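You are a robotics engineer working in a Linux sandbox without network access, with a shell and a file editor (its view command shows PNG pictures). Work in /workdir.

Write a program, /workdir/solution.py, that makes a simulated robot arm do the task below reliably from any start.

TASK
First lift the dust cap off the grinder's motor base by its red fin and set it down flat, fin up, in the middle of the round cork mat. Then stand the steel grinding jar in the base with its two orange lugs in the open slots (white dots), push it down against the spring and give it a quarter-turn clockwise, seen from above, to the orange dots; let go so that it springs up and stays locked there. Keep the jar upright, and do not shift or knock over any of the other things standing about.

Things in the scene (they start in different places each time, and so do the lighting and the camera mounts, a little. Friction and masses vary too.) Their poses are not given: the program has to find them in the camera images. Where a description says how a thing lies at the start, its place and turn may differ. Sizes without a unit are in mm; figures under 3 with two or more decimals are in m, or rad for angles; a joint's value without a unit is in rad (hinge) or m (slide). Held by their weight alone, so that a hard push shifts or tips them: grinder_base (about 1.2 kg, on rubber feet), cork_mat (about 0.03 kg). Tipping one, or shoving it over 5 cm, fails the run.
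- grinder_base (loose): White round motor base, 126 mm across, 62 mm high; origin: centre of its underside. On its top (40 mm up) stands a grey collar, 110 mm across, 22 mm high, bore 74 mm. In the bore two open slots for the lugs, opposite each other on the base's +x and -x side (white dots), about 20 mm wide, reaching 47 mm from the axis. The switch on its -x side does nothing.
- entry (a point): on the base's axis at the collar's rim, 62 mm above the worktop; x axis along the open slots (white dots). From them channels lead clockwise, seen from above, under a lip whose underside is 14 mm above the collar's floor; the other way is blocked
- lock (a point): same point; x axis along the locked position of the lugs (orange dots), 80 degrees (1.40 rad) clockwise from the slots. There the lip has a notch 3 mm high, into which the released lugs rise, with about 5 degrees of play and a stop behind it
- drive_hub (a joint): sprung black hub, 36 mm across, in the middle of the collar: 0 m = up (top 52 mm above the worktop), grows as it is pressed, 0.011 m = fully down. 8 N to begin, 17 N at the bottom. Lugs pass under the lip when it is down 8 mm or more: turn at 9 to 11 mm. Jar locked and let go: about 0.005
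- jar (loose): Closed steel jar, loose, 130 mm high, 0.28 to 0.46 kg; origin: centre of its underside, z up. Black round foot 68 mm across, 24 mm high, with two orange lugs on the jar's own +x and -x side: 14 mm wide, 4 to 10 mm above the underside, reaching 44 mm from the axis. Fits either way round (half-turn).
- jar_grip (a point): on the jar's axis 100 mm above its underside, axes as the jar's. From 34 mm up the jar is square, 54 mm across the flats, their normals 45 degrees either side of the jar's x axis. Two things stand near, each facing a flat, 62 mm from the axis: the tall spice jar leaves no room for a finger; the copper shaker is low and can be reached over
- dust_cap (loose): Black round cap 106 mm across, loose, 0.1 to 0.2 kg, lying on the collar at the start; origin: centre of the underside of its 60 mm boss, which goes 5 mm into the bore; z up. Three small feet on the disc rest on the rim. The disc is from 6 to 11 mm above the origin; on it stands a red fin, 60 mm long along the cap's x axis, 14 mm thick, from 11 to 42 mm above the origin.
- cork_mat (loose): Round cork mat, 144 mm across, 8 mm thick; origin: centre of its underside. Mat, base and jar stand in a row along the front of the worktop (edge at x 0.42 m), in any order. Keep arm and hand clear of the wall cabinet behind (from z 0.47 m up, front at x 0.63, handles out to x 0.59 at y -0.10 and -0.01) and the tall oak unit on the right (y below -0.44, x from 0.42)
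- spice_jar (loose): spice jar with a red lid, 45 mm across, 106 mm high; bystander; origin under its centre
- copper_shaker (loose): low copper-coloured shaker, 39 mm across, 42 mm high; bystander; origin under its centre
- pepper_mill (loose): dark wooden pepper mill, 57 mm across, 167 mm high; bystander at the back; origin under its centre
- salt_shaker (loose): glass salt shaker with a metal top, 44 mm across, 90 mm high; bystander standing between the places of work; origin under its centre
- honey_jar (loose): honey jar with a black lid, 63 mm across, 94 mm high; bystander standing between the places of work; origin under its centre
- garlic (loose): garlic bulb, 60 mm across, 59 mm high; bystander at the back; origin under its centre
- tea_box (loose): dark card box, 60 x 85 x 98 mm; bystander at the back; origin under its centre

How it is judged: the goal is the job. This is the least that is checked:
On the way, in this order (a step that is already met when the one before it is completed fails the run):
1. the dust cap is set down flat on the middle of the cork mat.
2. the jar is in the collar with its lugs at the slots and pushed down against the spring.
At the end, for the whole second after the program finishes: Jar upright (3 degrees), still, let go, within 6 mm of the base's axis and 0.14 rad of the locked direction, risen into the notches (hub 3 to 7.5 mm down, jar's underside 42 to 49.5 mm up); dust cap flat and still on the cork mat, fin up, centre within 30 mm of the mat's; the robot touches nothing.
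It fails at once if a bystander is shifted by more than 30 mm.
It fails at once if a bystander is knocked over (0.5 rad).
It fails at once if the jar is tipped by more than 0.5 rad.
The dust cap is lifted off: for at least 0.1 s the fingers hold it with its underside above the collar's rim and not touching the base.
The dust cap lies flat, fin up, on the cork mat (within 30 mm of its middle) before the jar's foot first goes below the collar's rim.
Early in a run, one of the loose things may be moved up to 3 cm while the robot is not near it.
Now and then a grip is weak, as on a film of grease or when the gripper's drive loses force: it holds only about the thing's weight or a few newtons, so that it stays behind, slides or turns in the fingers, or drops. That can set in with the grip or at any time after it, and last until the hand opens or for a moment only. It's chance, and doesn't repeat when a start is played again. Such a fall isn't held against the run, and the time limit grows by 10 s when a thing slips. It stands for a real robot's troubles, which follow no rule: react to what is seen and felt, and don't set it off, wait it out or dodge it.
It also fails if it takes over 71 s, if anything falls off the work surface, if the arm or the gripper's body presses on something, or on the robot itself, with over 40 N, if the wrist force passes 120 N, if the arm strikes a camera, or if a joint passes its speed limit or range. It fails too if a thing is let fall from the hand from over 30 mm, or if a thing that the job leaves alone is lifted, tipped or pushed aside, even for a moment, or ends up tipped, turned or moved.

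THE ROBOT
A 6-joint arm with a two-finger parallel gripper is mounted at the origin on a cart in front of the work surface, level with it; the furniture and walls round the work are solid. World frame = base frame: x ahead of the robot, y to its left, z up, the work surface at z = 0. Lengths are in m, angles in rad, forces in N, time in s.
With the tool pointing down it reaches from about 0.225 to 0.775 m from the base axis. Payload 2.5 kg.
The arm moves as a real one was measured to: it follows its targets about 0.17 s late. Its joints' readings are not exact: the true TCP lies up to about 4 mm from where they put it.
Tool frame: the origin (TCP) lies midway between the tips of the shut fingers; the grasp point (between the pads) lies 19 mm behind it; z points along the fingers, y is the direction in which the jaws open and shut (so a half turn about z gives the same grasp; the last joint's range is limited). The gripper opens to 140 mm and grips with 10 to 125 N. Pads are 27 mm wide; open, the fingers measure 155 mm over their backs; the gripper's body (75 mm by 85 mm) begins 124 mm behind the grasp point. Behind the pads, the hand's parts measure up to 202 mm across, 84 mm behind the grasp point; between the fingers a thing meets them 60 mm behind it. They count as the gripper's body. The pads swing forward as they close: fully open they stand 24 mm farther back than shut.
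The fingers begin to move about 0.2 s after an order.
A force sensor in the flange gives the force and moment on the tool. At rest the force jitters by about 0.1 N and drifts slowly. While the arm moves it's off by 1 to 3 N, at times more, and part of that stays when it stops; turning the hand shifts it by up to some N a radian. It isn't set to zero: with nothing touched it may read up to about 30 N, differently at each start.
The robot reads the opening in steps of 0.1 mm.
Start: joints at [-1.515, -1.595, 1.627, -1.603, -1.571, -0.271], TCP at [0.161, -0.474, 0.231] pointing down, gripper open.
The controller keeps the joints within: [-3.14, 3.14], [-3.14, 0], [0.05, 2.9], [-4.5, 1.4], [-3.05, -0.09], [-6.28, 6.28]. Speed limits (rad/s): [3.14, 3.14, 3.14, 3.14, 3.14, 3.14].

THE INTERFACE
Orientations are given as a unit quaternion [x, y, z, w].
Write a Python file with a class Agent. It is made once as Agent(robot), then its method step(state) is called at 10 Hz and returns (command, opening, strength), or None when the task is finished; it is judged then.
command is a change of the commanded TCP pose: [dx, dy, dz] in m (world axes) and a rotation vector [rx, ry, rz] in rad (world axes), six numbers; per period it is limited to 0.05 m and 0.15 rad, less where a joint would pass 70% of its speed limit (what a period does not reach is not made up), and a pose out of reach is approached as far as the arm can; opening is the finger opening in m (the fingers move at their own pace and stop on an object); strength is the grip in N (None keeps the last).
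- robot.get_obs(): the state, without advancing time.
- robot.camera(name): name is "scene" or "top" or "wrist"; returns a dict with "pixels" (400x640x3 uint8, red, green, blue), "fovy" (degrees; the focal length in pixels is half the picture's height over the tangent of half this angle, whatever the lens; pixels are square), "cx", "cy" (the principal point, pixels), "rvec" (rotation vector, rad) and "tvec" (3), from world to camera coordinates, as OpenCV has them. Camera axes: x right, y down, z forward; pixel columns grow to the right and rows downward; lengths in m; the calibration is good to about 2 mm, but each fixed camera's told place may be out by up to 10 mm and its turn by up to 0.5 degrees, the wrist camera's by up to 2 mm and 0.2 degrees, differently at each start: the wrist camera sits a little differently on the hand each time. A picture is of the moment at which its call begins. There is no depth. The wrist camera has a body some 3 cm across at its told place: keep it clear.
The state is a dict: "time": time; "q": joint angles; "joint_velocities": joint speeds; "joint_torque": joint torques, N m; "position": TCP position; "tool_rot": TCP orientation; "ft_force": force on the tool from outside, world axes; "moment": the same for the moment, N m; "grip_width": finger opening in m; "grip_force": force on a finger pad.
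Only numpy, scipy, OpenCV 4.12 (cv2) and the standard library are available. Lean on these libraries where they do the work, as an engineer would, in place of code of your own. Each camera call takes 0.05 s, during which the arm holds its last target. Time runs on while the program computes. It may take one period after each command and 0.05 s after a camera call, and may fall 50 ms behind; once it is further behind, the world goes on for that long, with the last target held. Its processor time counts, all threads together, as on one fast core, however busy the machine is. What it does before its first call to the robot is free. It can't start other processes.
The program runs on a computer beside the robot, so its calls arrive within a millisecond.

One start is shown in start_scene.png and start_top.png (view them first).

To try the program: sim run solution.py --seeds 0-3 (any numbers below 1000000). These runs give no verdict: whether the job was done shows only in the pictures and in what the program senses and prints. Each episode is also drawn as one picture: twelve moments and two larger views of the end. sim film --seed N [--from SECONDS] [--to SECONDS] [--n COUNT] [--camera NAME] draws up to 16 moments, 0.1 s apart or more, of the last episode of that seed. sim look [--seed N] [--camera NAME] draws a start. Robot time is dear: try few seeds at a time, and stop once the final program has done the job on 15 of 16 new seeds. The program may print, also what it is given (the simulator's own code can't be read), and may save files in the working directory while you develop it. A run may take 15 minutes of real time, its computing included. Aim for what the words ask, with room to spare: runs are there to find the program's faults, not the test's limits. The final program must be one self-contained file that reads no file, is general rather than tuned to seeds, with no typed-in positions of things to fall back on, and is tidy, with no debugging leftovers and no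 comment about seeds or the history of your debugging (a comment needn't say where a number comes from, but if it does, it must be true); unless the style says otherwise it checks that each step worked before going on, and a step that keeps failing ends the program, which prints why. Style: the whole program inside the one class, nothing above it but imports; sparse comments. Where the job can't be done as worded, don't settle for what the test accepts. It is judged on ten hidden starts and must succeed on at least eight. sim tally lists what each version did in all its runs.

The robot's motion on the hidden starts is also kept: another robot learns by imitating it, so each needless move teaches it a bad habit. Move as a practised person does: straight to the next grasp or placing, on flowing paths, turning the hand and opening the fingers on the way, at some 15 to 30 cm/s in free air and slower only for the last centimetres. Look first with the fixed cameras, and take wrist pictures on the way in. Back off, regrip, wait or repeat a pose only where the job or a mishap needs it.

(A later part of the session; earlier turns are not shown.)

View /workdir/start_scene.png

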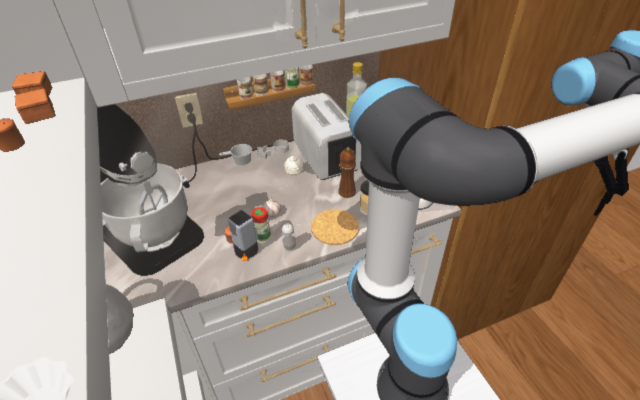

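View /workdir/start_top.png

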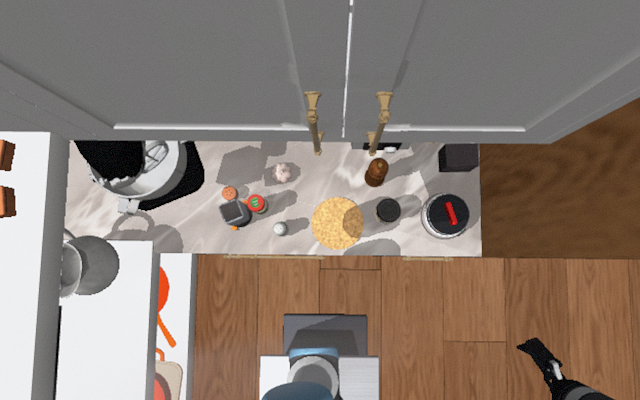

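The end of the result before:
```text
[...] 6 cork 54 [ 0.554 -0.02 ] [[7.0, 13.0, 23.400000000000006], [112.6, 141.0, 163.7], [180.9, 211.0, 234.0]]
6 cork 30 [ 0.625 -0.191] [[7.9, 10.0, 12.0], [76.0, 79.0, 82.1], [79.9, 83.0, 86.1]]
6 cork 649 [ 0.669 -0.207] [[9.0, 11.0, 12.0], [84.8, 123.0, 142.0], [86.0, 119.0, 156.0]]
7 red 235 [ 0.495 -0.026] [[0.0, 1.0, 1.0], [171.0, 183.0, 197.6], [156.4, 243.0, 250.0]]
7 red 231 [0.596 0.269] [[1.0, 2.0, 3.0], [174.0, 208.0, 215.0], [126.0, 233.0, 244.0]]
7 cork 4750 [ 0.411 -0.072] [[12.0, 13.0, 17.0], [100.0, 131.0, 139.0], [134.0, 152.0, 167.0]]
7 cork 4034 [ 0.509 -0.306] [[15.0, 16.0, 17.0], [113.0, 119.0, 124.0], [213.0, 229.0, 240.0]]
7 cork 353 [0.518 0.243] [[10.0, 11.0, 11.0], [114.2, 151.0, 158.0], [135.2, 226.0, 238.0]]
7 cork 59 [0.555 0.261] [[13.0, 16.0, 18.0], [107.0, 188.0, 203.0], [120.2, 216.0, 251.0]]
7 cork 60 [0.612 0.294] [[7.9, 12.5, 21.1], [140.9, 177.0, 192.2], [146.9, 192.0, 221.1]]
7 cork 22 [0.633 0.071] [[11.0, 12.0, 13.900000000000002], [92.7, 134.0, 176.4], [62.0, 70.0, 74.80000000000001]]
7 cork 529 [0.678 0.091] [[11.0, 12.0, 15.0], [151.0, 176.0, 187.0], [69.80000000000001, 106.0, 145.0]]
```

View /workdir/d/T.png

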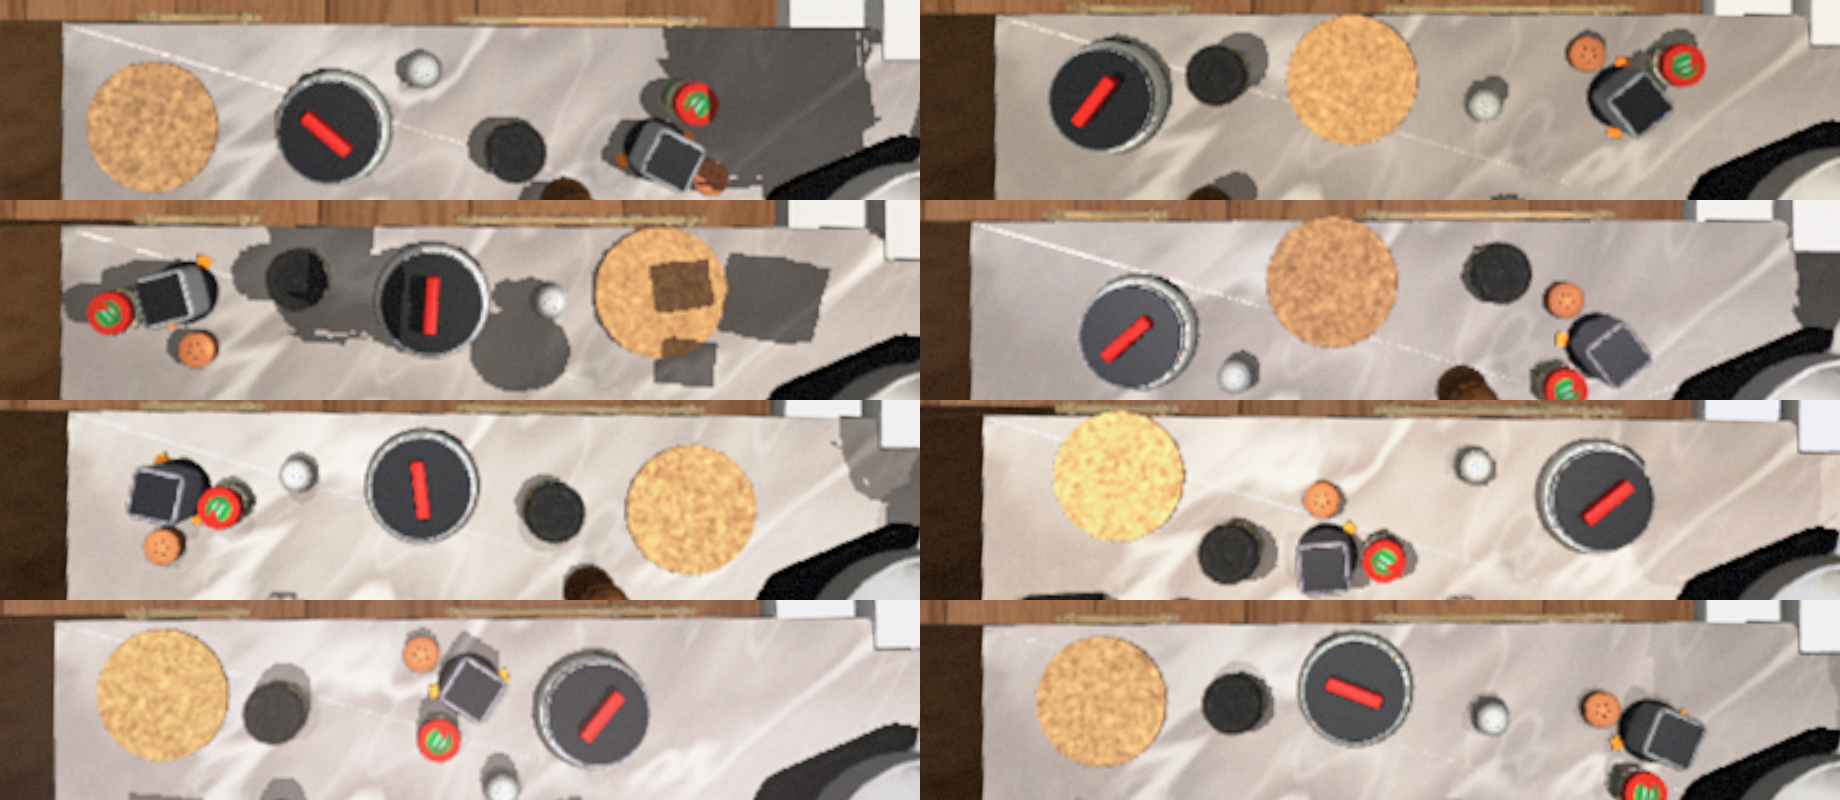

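```bash
cd /workdir; cat > ex1.py <<'E'
import numpy as np, pickle, cv2
from scipy.spatial.transform import Rotation as R
class Agent:
    def __init__(s,r):
        s.r=r; s.g=s.run(); s.log=[]; s.pics=[]; s.open=0.14
    def step(s,st):
        s.st=st
        o=next(s.g,None)
        s.log.append((st,s.c.copy()))
        if o is None: pickle.dump((s.log,s.pics),open('d/ex1.pkl','wb'))
        return o
    def pic(s,tag,n='wrist'):
        c=s.r.camera(n); s.pics.append((tag,c,s.st)); return c
    def go(s,g,T,tag=None,wait=4):
        a=s.c.copy(); n=int(T*10)
        for i in range(1,n+1+wait):
            u=min(1,i/n); u=u*u*(3-2*u); p=a+(np.array(g)-a)*u; d=p-s.c; s.c=p
            if tag and i%4==0: s.pic(tag)
            yield [*d[:3],0,0,d[3]],s.open,40
    def run(s):
        M=R.from_quat(s.st['tool_rot']).as_matrix()
        s.c=np.r_[s.st['position'],np.arctan2(M[1,0],M[0,0])]
        s.open=0.05
        yield from s.go([.508,-.029,.18,0],2.8,'in')
        c=s.pic('cap')
        f=200/np.tan(np.radians(c['fovy']/2));K=np.array([[f,0,c['cx']],[0,f,c['cy']],[0,0,1]])
        P=K@np.c_[R.from_rotvec(c['rvec']).as_matrix(),c['tvec']]
        H=P@np.array([[.001,0,.44],[0,.001,-.1],[0,0,.097],[0,0,1]])
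        im=cv2.warpPerspective(c['pixels'],H,(140,140),flags=cv2.INTER_LINEAR|cv2.WARP_INVERSE_MAP).astype(int)
        pts=np.argwhere((im[...,0]>2*im[...,1])&(im[...,0]>150))[:,::-1]*.001+[.44,-.1]
        m=pts.mean(0); v=np.linalg.svd(pts-m,full_matrices=False)[2][0]; a=np.arctan(v[1]/v[0]); print(m,a,len(pts))
        yield from s.go([*m,.076,a],1.2,'down')
        s.open=0
        yield from s.go(s.c,.6)
        s.pic('held')
        yield from s.go([*m,.16,a],.8,'up',0)
        yield from s.go([.49,.205,.16,a],1.6,'over',0)
        yield from s.go([.49,.205,.032,a],1.2,'dn',0)
        f0=s.st['ft_force'][2]
        while s.st['ft_force'][2]-f0<4 and s.c[2]>.02:
            yield from s.go(s.c-[0,0,.0007,0],.1,None,0)
        s.open=.05
        yield from s.go(s.c,.4)
        s.pic('t','top');s.pic('s','scene')
        yield from s.go([.49,.205,.19,a],1.2,'up',0)
        s.open=.085
        yield from s.go([*m,.19,a],1.6,'b')
        yield from s.go([*m,.13,a],.8)
        s.pic('b')
        yield from s.go([*m,.2,a],.8)
        yield from s.go([.495,-.295,.2,-1.2],2,'j')
        s.pic('t','top');s.pic('s','scene')
        yield from s.go([.495,-.295,.15,-1.2],.8)
        s.pic('j')
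E
sim run ex1.py --seeds 2; cat > v2.py <<'E'
import pickle,cv2,numpy as np
log,pics=pickle.load(open('d/ex1.pkl','rb'))
L=[]
for i,(t,c,st) in enumerate(pics):
    im=c['pixels'][...,::-1].copy(); cv2.putText(im,f'{i} {t}',(5,25),0,.9,(0,255,0),2); L.append(cv2.resize(im,(384,240),interpolation=cv2.INTER_AREA))
while len(L)%5:L.append(L[0]*0)
cv2.imwrite('d/T.png',np.vstack([np.hstack(L[i:i+5]) for i in range(0,len(L),5)]))
np.set_printoptions(precision=4,suppress=True,linewidth=200)
for st,c in log[:125]: print(round(st['time'],2),c,st['position'],st['ft_force'].round(1),round(st['grip_width'],4),round(st['grip_force'],1))
E
python3 v2.py
```

View /workdir/d/T.png

```text
seed 2: ran (23.75 s)
  peaks (forces smoothed over 0.04 s; joint_speed as a share of its limit): {'wrist_N': 18.5, 'joint_speed': 0.23}
  printed:
    [ 0.49793864 -0.02769191] -0.05497870040481409 766
seed 2 drawn, picture: /workdir/pics/film_9_2.png
1 run
0.0 [ 0.1618 -0.4719  0.231  -1.2394] [ 0.1605 -0.4735  0.2312] [-0.2 -1.9 -8.2] 0.14 0.0
0.1 [ 0.1656 -0.4671  0.2305 -1.2259] [ 0.1606 -0.4734  0.2312] [-0.3 -2.2 -8.6] 0.14 0.0
0.2 [ 0.1716 -0.4593  0.2296 -1.2042] [ 0.1615 -0.4722  0.231 ] [-1.  -2.8 -8.6] 0.14 0.0
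0.3 [ 0.1798 -0.4489  0.2284 -1.1751] [ 0.1642 -0.4688  0.2306] [-0.9 -2.8 -9. ] 0.1177 0.0
0.45 [ 0.1898 -0.4361  0.2269 -1.1392] [ 0.1704 -0.4609  0.2297] [-0.6 -2.7 -8.6] 0.0802 0.0
0.55 [ 0.2015 -0.4211  0.2252 -1.0971] [ 0.1765 -0.4533  0.2288] [-0.8 -2.6 -7.6] 0.0551 0.0
0.65 [ 0.2148 -0.4041  0.2232 -1.0496] [ 0.1851 -0.4424  0.2276] [-1.4 -2.  -8.1] 0.0501 0.0
0.75 [ 0.2294 -0.3854  0.221  -0.9974] [ 0.1958 -0.4289  0.2261] [-0.  -3.2 -8.7] 0.0501 0.0
0.9 [ 0.2451 -0.3653  0.2187 -0.9411] [ 0.2116 -0.4087  0.2238] [-0.8 -3.2 -7.9] 0.0501 0.0
1.0 [ 0.2618 -0.3439  0.2163 -0.8813] [ 0.2232 -0.3941  0.2221] [-1.  -2.  -7.4] 0.0501 0.0
1.1 [ 0.2793 -0.3216  0.2137 -0.8189] [ 0.2375 -0.376   0.22  ] [-0.5 -2.8 -8. ] 0.0501 0.0
1.2 [ 0.2973 -0.2986  0.211  -0.7544] [ 0.2535 -0.3559  0.2177] [-1.6 -1.9 -8.5] 0.0501 0.0
1.35 [ 0.3157 -0.275   0.2083 -0.6885] [ 0.2749 -0.3282  0.2145] [-1.6 -2.7 -9.1] 0.0501 0.0
1.45 [ 0.3343 -0.2513  0.2056 -0.622 ] [ 0.2895 -0.3098  0.2123] [-0.7 -2.3 -9.2] 0.0501 0.0
1.55 [ 0.3528 -0.2275  0.2029 -0.5555] [ 0.3066 -0.2882  0.2098] [-0.1 -1.7 -8.9] 0.0501 0.0
1.65 [ 0.3712 -0.204   0.2002 -0.4896] [ 0.3247 -0.2652  0.2072] [-0.5 -1.7 -8.2] 0.0501 0.0
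1.8 [ 0.3892 -0.1809  0.1975 -0.4251] [ 0.348  -0.2349  0.2037] [-1.1 -2.3 -8.2] 0.0501 0.0
1.9 [ 0.4067 -0.1586  0.1949 -0.3627] [ 0.363  -0.2158  0.2015] [-1.2 -1.9 -6.5] 0.0501 0.0
2.0 [ 0.4234 -0.1373  0.1925 -0.303 ] [ 0.38   -0.1943  0.199 ] [-1.7 -0.4 -8.8] 0.0501 0.0
2.1 [ 0.4391 -0.1171  0.1902 -0.2466] [ 0.3973 -0.1722  0.1965] [ 0.  -1.3 -8.8] 0.0501 0.0
2.25 [ 0.4537 -0.0985  0.188  -0.1944] [ 0.4187 -0.1443  0.1933] [-2.1 -1.9 -7.9] 0.0501 0.0
2.35 [ 0.467  -0.0815  0.186  -0.1469] [ 0.4317 -0.1276  0.1914] [-0.4 -0.8 -8.2] 0.0501 0.0
2.45 [ 0.4787 -0.0665  0.1843 -0.1048] [ 0.4458 -0.1097  0.1894] [-0.7 -1.  -8.6] 0.0501 0.0
2.55 [ 0.4888 -0.0536  0.1828 -0.0689] [ 0.4593 -0.0922  0.1874] [-1.3 -1.2 -7.9] 0.0501 0.0
2.7 [ 0.4969 -0.0432  0.1816 -0.0398] [ 0.475  -0.0717  0.1849] [-0.9 -1.7 -7.6] 0.0501 0.0
2.8 [ 0.5029 -0.0355  0.1807 -0.0181] [ 0.4837 -0.0606  0.1837] [-1.2 -1.  -9.2] 0.0501 0.0
2.9 [ 0.5067 -0.0307  0.1802 -0.0046] [ 0.492  -0.0499  0.1824] [-1.2  0.1 -9. ] 0.0501 0.0
3.0 [ 0.508 -0.029  0.18   0.   ] [ 0.4988 -0.0409  0.1814] [-0.1 -1.1 -7.5] 0.0501 0.0
3.15 [ 0.508 -0.029  0.18   0.   ] [ 0.505  -0.0328  0.1805] [ 0.6 -0.8 -7.7] 0.0501 0.0
3.25 [ 0.508 -0.029  0.18   0.   ] [ 0.5069 -0.0304  0.1801] [-0.3 -1.3 -7.9] 0.0501 0.0
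3.35 [ 0.508 -0.029  0.18   0.   ] [ 0.5076 -0.0295  0.18  ] [ 0.1 -1.5 -7.6] 0.0501 0.0
3.45 [ 0.508 -0.029  0.18   0.   ] [ 0.5079 -0.0291  0.18  ] [-0.5 -1.3 -8.1] 0.0501 0.0
3.6 [ 0.5078 -0.029   0.178  -0.0011] [ 0.508 -0.029  0.18 ] [-0.1 -1.3 -7.6] 0.0501 0.0
3.75 [ 0.5073 -0.0289  0.1723 -0.0041] [ 0.508  -0.029   0.1798] [-0.5 -1.2 -7.1] 0.0501 0.0
3.85 [ 0.5064 -0.0288  0.1638 -0.0086] [ 0.5079 -0.029   0.1784] [-0.4 -0.7 -6.4] 0.0501 0.0
3.95 [ 0.5054 -0.0287  0.153  -0.0143] [ 0.5076 -0.029   0.1744] [-0.1 -0.5 -6.8] 0.0501 0.0
4.1 [ 0.5042 -0.0285  0.1409 -0.0207] [ 0.5067 -0.0288  0.1656] [ 0.3 -1.3 -7.3] 0.0501 0.0
4.2 [ 0.503  -0.0283  0.128  -0.0275] [ 0.506  -0.0288  0.1577] [-1.1 -0.2 -6.8] 0.0501 0.0
4.3 [ 0.5017 -0.0282  0.1151 -0.0343] [ 0.505  -0.0287  0.1471] [ 0.5 -0.9 -7.7] 0.0501 0.0
4.4 [ 0.5005 -0.028   0.103  -0.0407] [ 0.5039 -0.0285  0.135 ] [-0.1 -0.3 -7.8] 0.0501 0.0
4.55 [ 0.4995 -0.0279  0.0922 -0.0464] [ 0.5022 -0.0283  0.1188] [-0.2 -0.5 -7.2] 0.0501 0.0
4.65 [ 0.4987 -0.0278  0.0837 -0.0509] [ 0.5013 -0.0282  0.109 ] [ 0.  -1.6 -7.4] 0.0501 0.0
4.75 [ 0.4981 -0.0277  0.078  -0.0539] [ 0.5002 -0.028   0.0985] [-0.2 -0.4 -8.2] 0.0501 0.0
4.85 [ 0.4979 -0.0277  0.076  -0.055 ] [ 0.4993 -0.0279  0.0892] [ 0.1 -0.4 -8.5] 0.0501 0.0
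5.0 [ 0.4979 -0.0277  0.076  -0.055 ] [ 0.4983 -0.0277  0.0803] [-0.5 -0.2 -9.2] 0.0501 0.0
5.1 [ 0.4979 -0.0277  0.076  -0.055 ] [ 0.4981 -0.0277  0.0777] [ 0.2 -1.  -8.7] 0.0501 0.0
5.2 [ 0.4979 -0.0277  0.076  -0.055 ] [ 0.4979 -0.0277  0.0765] [-0.3 -0.4 -8.3] 0.0501 0.0
5.3 [ 0.4979 -0.0277  0.076  -0.055 ] [ 0.4979 -0.0277  0.0762] [-0.5 -0.6 -7.9] 0.0501 0.0
5.45 [ 0.4979 -0.0277  0.076  -0.055 ] [ 0.4979 -0.0277  0.076 ] [-0.2 -1.  -7.6] 0.0501 0.0
5.55 [ 0.4979 -0.0277  0.076  -0.055 ] [ 0.4979 -0.0277  0.076 ] [-0.5 -1.1 -7.7] 0.0501 0.0
5.65 [ 0.4979 -0.0277  0.076  -0.055 ] [ 0.4979 -0.0277  0.076 ] [-0.5 -0.6 -7.9] 0.0501 0.0
5.75 [ 0.4979 -0.0277  0.076  -0.055 ] [ 0.4979 -0.0277  0.076 ] [-0.6 -1.2 -7.5] 0.0276 0.0
5.85 [ 0.4979 -0.0277  0.076  -0.055 ] [ 0.4981 -0.0276  0.0762] [-1.9 -0.5 -4.2] 0.0122 41.2
5.95 [ 0.4979 -0.0277  0.076  -0.055 ] [ 0.498  -0.0276  0.0762] [-1.7  0.  -4.2] 0.0122 41.2
6.05 [ 0.4979 -0.0277  0.076  -0.055 ] [ 0.498  -0.0276  0.0762] [-1.9 -0.1 -4.1] 0.0122 41.2
6.15 [ 0.4979 -0.0277  0.076  -0.055 ] [ 0.498  -0.0276  0.0762] [-1.5  0.  -4.2] 0.0122 41.2
6.25 [ 0.4979 -0.0277  0.076  -0.055 ] [ 0.498  -0.0276  0.0762] [-1.3 -0.4 -4.5] 0.0122 41.2
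6.35 [ 0.4979 -0.0277  0.076  -0.055 ] [ 0.498  -0.0276  0.0762] [-1.6  0.  -4. ] 0.0122 41.2
6.45 [ 0.4979 -0.0277  0.0796 -0.055 ] [ 0.498  -0.0276  0.0762] [-1.6 -0.3 -4. ] 0.0122 41.2
6.6 [ 0.4979 -0.0277  0.0891 -0.055 ] [ 0.4979 -0.0276  0.0764] [-1.2 -1.4 -9.2] 0.0122 40.7
6.7 [ 0.4979 -0.0277  0.1026 -0.055 ] [ 0.4977 -0.0276  0.0786] [  0.1  -0.9 -10.6] 0.0122 40.7
6.8 [ 0.4979 -0.0277  0.118  -0.055 ] [ 0.4977 -0.0276  0.0853] [  0.9  -0.5 -10.9] 0.0122 40.7
6.95 [ 0.4979 -0.0277  0.1334 -0.055 ] [ 0.498  -0.0277  0.0994] [ -0.3  -0.4 -10.4] 0.0122 40.7
7.05 [ 0.4979 -0.0277  0.1469 -0.055 ] [ 0.4979 -0.0277  0.1109] [ -0.5  -0.5 -10.3] 0.0122 40.7
7.15 [ 0.4979 -0.0277  0.1564 -0.055 ] [ 0.4981 -0.0277  0.1248] [ 0.6 -0.4 -8.9] 0.0122 40.7
7.25 [ 0.4979 -0.0277  0.16   -0.055 ] [ 0.4982 -0.0278  0.1385] [-1.2 -1.  -9.2] 0.0122 40.7
7.4 [ 0.4978 -0.0251  0.16   -0.055 ] [ 0.4982 -0.0278  0.1526] [-0.5 -0.3 -9.3] 0.0122 40.7
7.5 [ 0.4976 -0.0177  0.16   -0.055 ] [ 0.498  -0.0275  0.1571] [-0.7 -1.  -9.5] 0.0122 40.7
7.6 [ 0.4972 -0.0062  0.16   -0.055 ] [ 0.4979 -0.0256  0.159 ] [-0.4 -1.5 -9.1] 0.0122 40.7
7.7 [ 0.4967  0.0087  0.16   -0.055 ] [ 0.4977 -0.0204  0.1596] [ -0.1  -1.5 -10.2] 0.0122 40.7
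7.85 [ 0.4961  0.0263  0.16   -0.055 ] [ 0.4973 -0.0086  0.1599] [-1.1 -2.2 -9.6] 0.0122 40.7
7.95 [ 0.4954  0.0459  0.16   -0.055 ] [0.497  0.0024 0.1599] [-1.2 -2.3 -9.1] 0.0122 40.7
8.05 [ 0.4947  0.067   0.16   -0.055 ] [0.4966 0.0176 0.1599] [-0.2 -0.8 -8.6] 0.0122 40.7
8.15 [ 0.494   0.0887  0.16   -0.055 ] [0.4961 0.0356 0.1599] [ 0.  -2.4 -9. ] 0.0122 40.7
8.3 [ 0.4932  0.1104  0.16   -0.055 ] [0.4951 0.0611 0.1599] [-0.6 -0.8 -9.5] 0.0122 40.7
8.4 [ 0.4925  0.1314  0.16   -0.055 ] [0.4946 0.0784 0.1599] [ 0.3 -1.4 -9.6] 0.0122 40.7
8.5 [ 0.4918  0.151   0.16   -0.055 ] [0.494  0.0985 0.1599] [ -0.   -2.3 -10. ] 0.0122 40.7
8.6 [ 0.4912  0.1686  0.16   -0.055 ] [0.4933 0.1192 0.1599] [  0.5  -1.3 -10. ] 0.0122 40.7
8.75 [ 0.4907  0.1835  0.16   -0.055 ] [0.4923 0.1449 0.1599] [  0.4  -1.6 -10.5] 0.0122 40.7
8.85 [ 0.4903  0.195   0.16   -0.055 ] [0.4917 0.1597 0.1599] [-0.9 -1.  -8.8] 0.0122 40.7
8.95 [ 0.4901  0.2024  0.16   -0.055 ] [0.4912 0.1745 0.1599] [ -1.1  -0.6 -10.2] 0.0122 40.7
9.05 [ 0.49   0.205  0.16  -0.055] [0.4907 0.1873 0.1599] [-0.3 -1.1 -9.1] 0.0122 40.7
9.2 [ 0.49    0.205   0.1575 -0.055 ] [0.4902 0.1992 0.1599] [ -0.5  -0.8 -10.2] 0.0122 40.7
9.3 [ 0.49    0.205   0.1505 -0.055 ] [0.49   0.2028 0.1597] [-0.3 -1.2 -9.5] 0.0122 40.7
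9.4 [ 0.49   0.205  0.14  -0.055] [0.4901 0.2043 0.158 ] [-0.6 -0.7 -8.5] 0.0122 40.7
9.5 [ 0.49    0.205   0.1268 -0.055 ] [0.4901 0.2048 0.1531] [-0.3 -1.2 -8.8] 0.0122 40.7
9.65 [ 0.49    0.205   0.1119 -0.055 ] [0.49   0.205  0.1422] [ 0.4 -1.3 -7.7] 0.0122 40.7
9.75 [ 0.49   0.205  0.096 -0.055] [0.4902 0.205  0.1325] [-0.1 -1.1 -8.2] 0.0122 40.7
9.85 [ 0.49    0.205   0.0801 -0.055 ] [0.4902 0.205  0.1193] [-0.2 -0.8 -9.1] 0.0122 40.7
9.95 [ 0.49    0.205   0.0652 -0.055 ] [0.4903 0.205  0.1045] [-0.4 -0.8 -9. ] 0.0122 40.7
10.1 [ 0.49   0.205  0.052 -0.055] [0.49   0.205  0.0846] [ 0.1 -1.2 -9.3] 0.0122 40.7
10.2 [ 0.49    0.205   0.0415 -0.055 ] [0.4902 0.205  0.0724] [-0.7 -1.3 -8.6] 0.0122 40.7
10.3 [ 0.49    0.205   0.0345 -0.055 ] [0.4901 0.205  0.0596] [ 0.4 -1.2 -9.7] 0.0122 40.7
10.4 [ 0.49   0.205  0.032 -0.055] [0.49   0.205  0.0482] [-1.1 -0.7 -9.4] 0.0122 40.7
10.55 [ 0.49    0.205   0.0313 -0.055 ] [0.4898 0.205  0.0373] [-0.4 -0.6 -9.5] 0.0122 40.7
10.65 [ 0.49    0.205   0.0306 -0.055 ] [0.4899 0.205  0.0339] [ 0.2 -0.5 -9.5] 0.0122 40.7
10.75 [ 0.49    0.205   0.0299 -0.055 ] [0.4899 0.205  0.0321] [ 0.3 -0.4 -9.5] 0.0122 40.7
10.85 [ 0.49    0.205   0.0292 -0.055 ] [0.4899 0.205  0.031 ] [-0.1 -1.2 -9. ] 0.0122 40.7
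10.95 [ 0.49    0.205   0.0285 -0.055 ] [0.4899 0.205  0.0302] [-0.  -1.3 -9. ] 0.0122 40.7
11.05 [ 0.49    0.205   0.0278 -0.055 ] [0.4899 0.205  0.0295] [ 0.  -1.1 -9.1] 0.0122 40.7
11.15 [ 0.49    0.205   0.0271 -0.055 ] [0.4899 0.205  0.0288] [-0.1 -0.9 -9.5] 0.0122 40.7
11.25 [ 0.49    0.205   0.0264 -0.055 ] [0.4899 0.205  0.0281] [-0.6 -0.6 -9.1] 0.0122 40.7
11.35 [ 0.49    0.205   0.0257 -0.055 ] [0.4899 0.205  0.0274] [-0.2 -1.1 -8.6] 0.0122 40.7
11.45 [ 0.49    0.205   0.0257 -0.055 ] [0.4901 0.205  0.027 ] [-2.9 -2.1  0.8] 0.0122 41.7
11.55 [ 0.49    0.205   0.0257 -0.055 ] [0.4905 0.2051 0.0269] [-4.9 -2.1  8.8] 0.0122 42.4
11.65 [ 0.49    0.205   0.0257 -0.055 ] [0.4906 0.2051 0.0269] [-5.8 -2.6 11. ] 0.0122 42.7
11.75 [ 0.49    0.205   0.0257 -0.055 ] [0.49   0.205  0.0259] [ 0.  -1.  -7.7] 0.0345 0.0
11.85 [ 0.49    0.205   0.0257 -0.055 ] [0.49   0.205  0.0257] [ 0.1 -1.  -7.3] 0.0499 0.0
11.95 [ 0.49    0.205   0.0257 -0.055 ] [0.49   0.205  0.0257] [ 0.  -1.2 -7.1] 0.0501 0.0
12.05 [ 0.49    0.205   0.0257 -0.055 ] [0.49   0.205  0.0257] [ 0.2 -1.2 -7.3] 0.0501 0.0
12.15 [ 0.49    0.205   0.0257 -0.055 ] [0.49   0.205  0.0257] [ 0.1 -0.8 -7. ] 0.0501 0.0
12.25 [ 0.49    0.205   0.0289 -0.055 ] [0.49   0.205  0.0257] [ 0.2 -0.9 -7.3] 0.0501 0.0
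12.45 [ 0.49    0.205   0.0379 -0.055 ] [0.4899 0.205  0.0259] [ 0.2 -1.  -8. ] 0.0501 0.0
12.55 [ 0.49    0.205   0.0514 -0.055 ] [0.4899 0.205  0.0282] [-0.2 -1.5 -9.2] 0.0501 0.0
12.65 [ 0.49    0.205   0.0683 -0.055 ] [0.4899 0.205  0.0344] [-0.6 -1.2 -8.8] 0.0501 0.0
12.8 [ 0.49    0.205   0.0875 -0.055 ] [0.4901 0.205  0.0484] [-0.3 -0.2 -9.5] 0.0501 0.0
12.9 [ 0.49    0.205   0.1079 -0.055 ] [0.49   0.205  0.0608] [-0.7 -0.3 -9.6] 0.0501 0.0
13.0 [ 0.49    0.205   0.1282 -0.055 ] [0.4902 0.205  0.0776] [-0.3 -1.3 -9.5] 0.0501 0.0
13.1 [ 0.49    0.205   0.1474 -0.055 ] [0.4904 0.2051 0.0966] [ 0.2 -0.4 -8.5] 0.0501 0.0
13.25 [ 0.49    0.205   0.1643 -0.055 ] [0.4905 0.2051 0.1222] [-0.5  0.5 -8.1] 0.0501 0.0
13.35 [ 0.49    0.205   0.1778 -0.055 ] [0.4903 0.205  0.1378] [ -0.2  -0.9 -10.2] 0.0501 0.0
13.45 [ 0.49    0.205   0.1868 -0.055 ] [0.4904 0.2051 0.1544] [-1.3 -0.7 -8.3] 0.0501 0.0
13.55 [ 0.49   0.205  0.19  -0.055] [0.4904 0.2051 0.169 ] [-0.7 -0.4 -8.6] 0.0501 0.0
13.7 [ 0.4901  0.2024  0.19   -0.055 ] [0.4903 0.205  0.1831] [-0.3 -1.4 -8.7] 0.0501 0.0
13.8 [ 0.4903  0.195   0.19   -0.055 ] [0.4902 0.2048 0.1874] [-0.1 -0.8 -8.7] 0.0501 0.0
```

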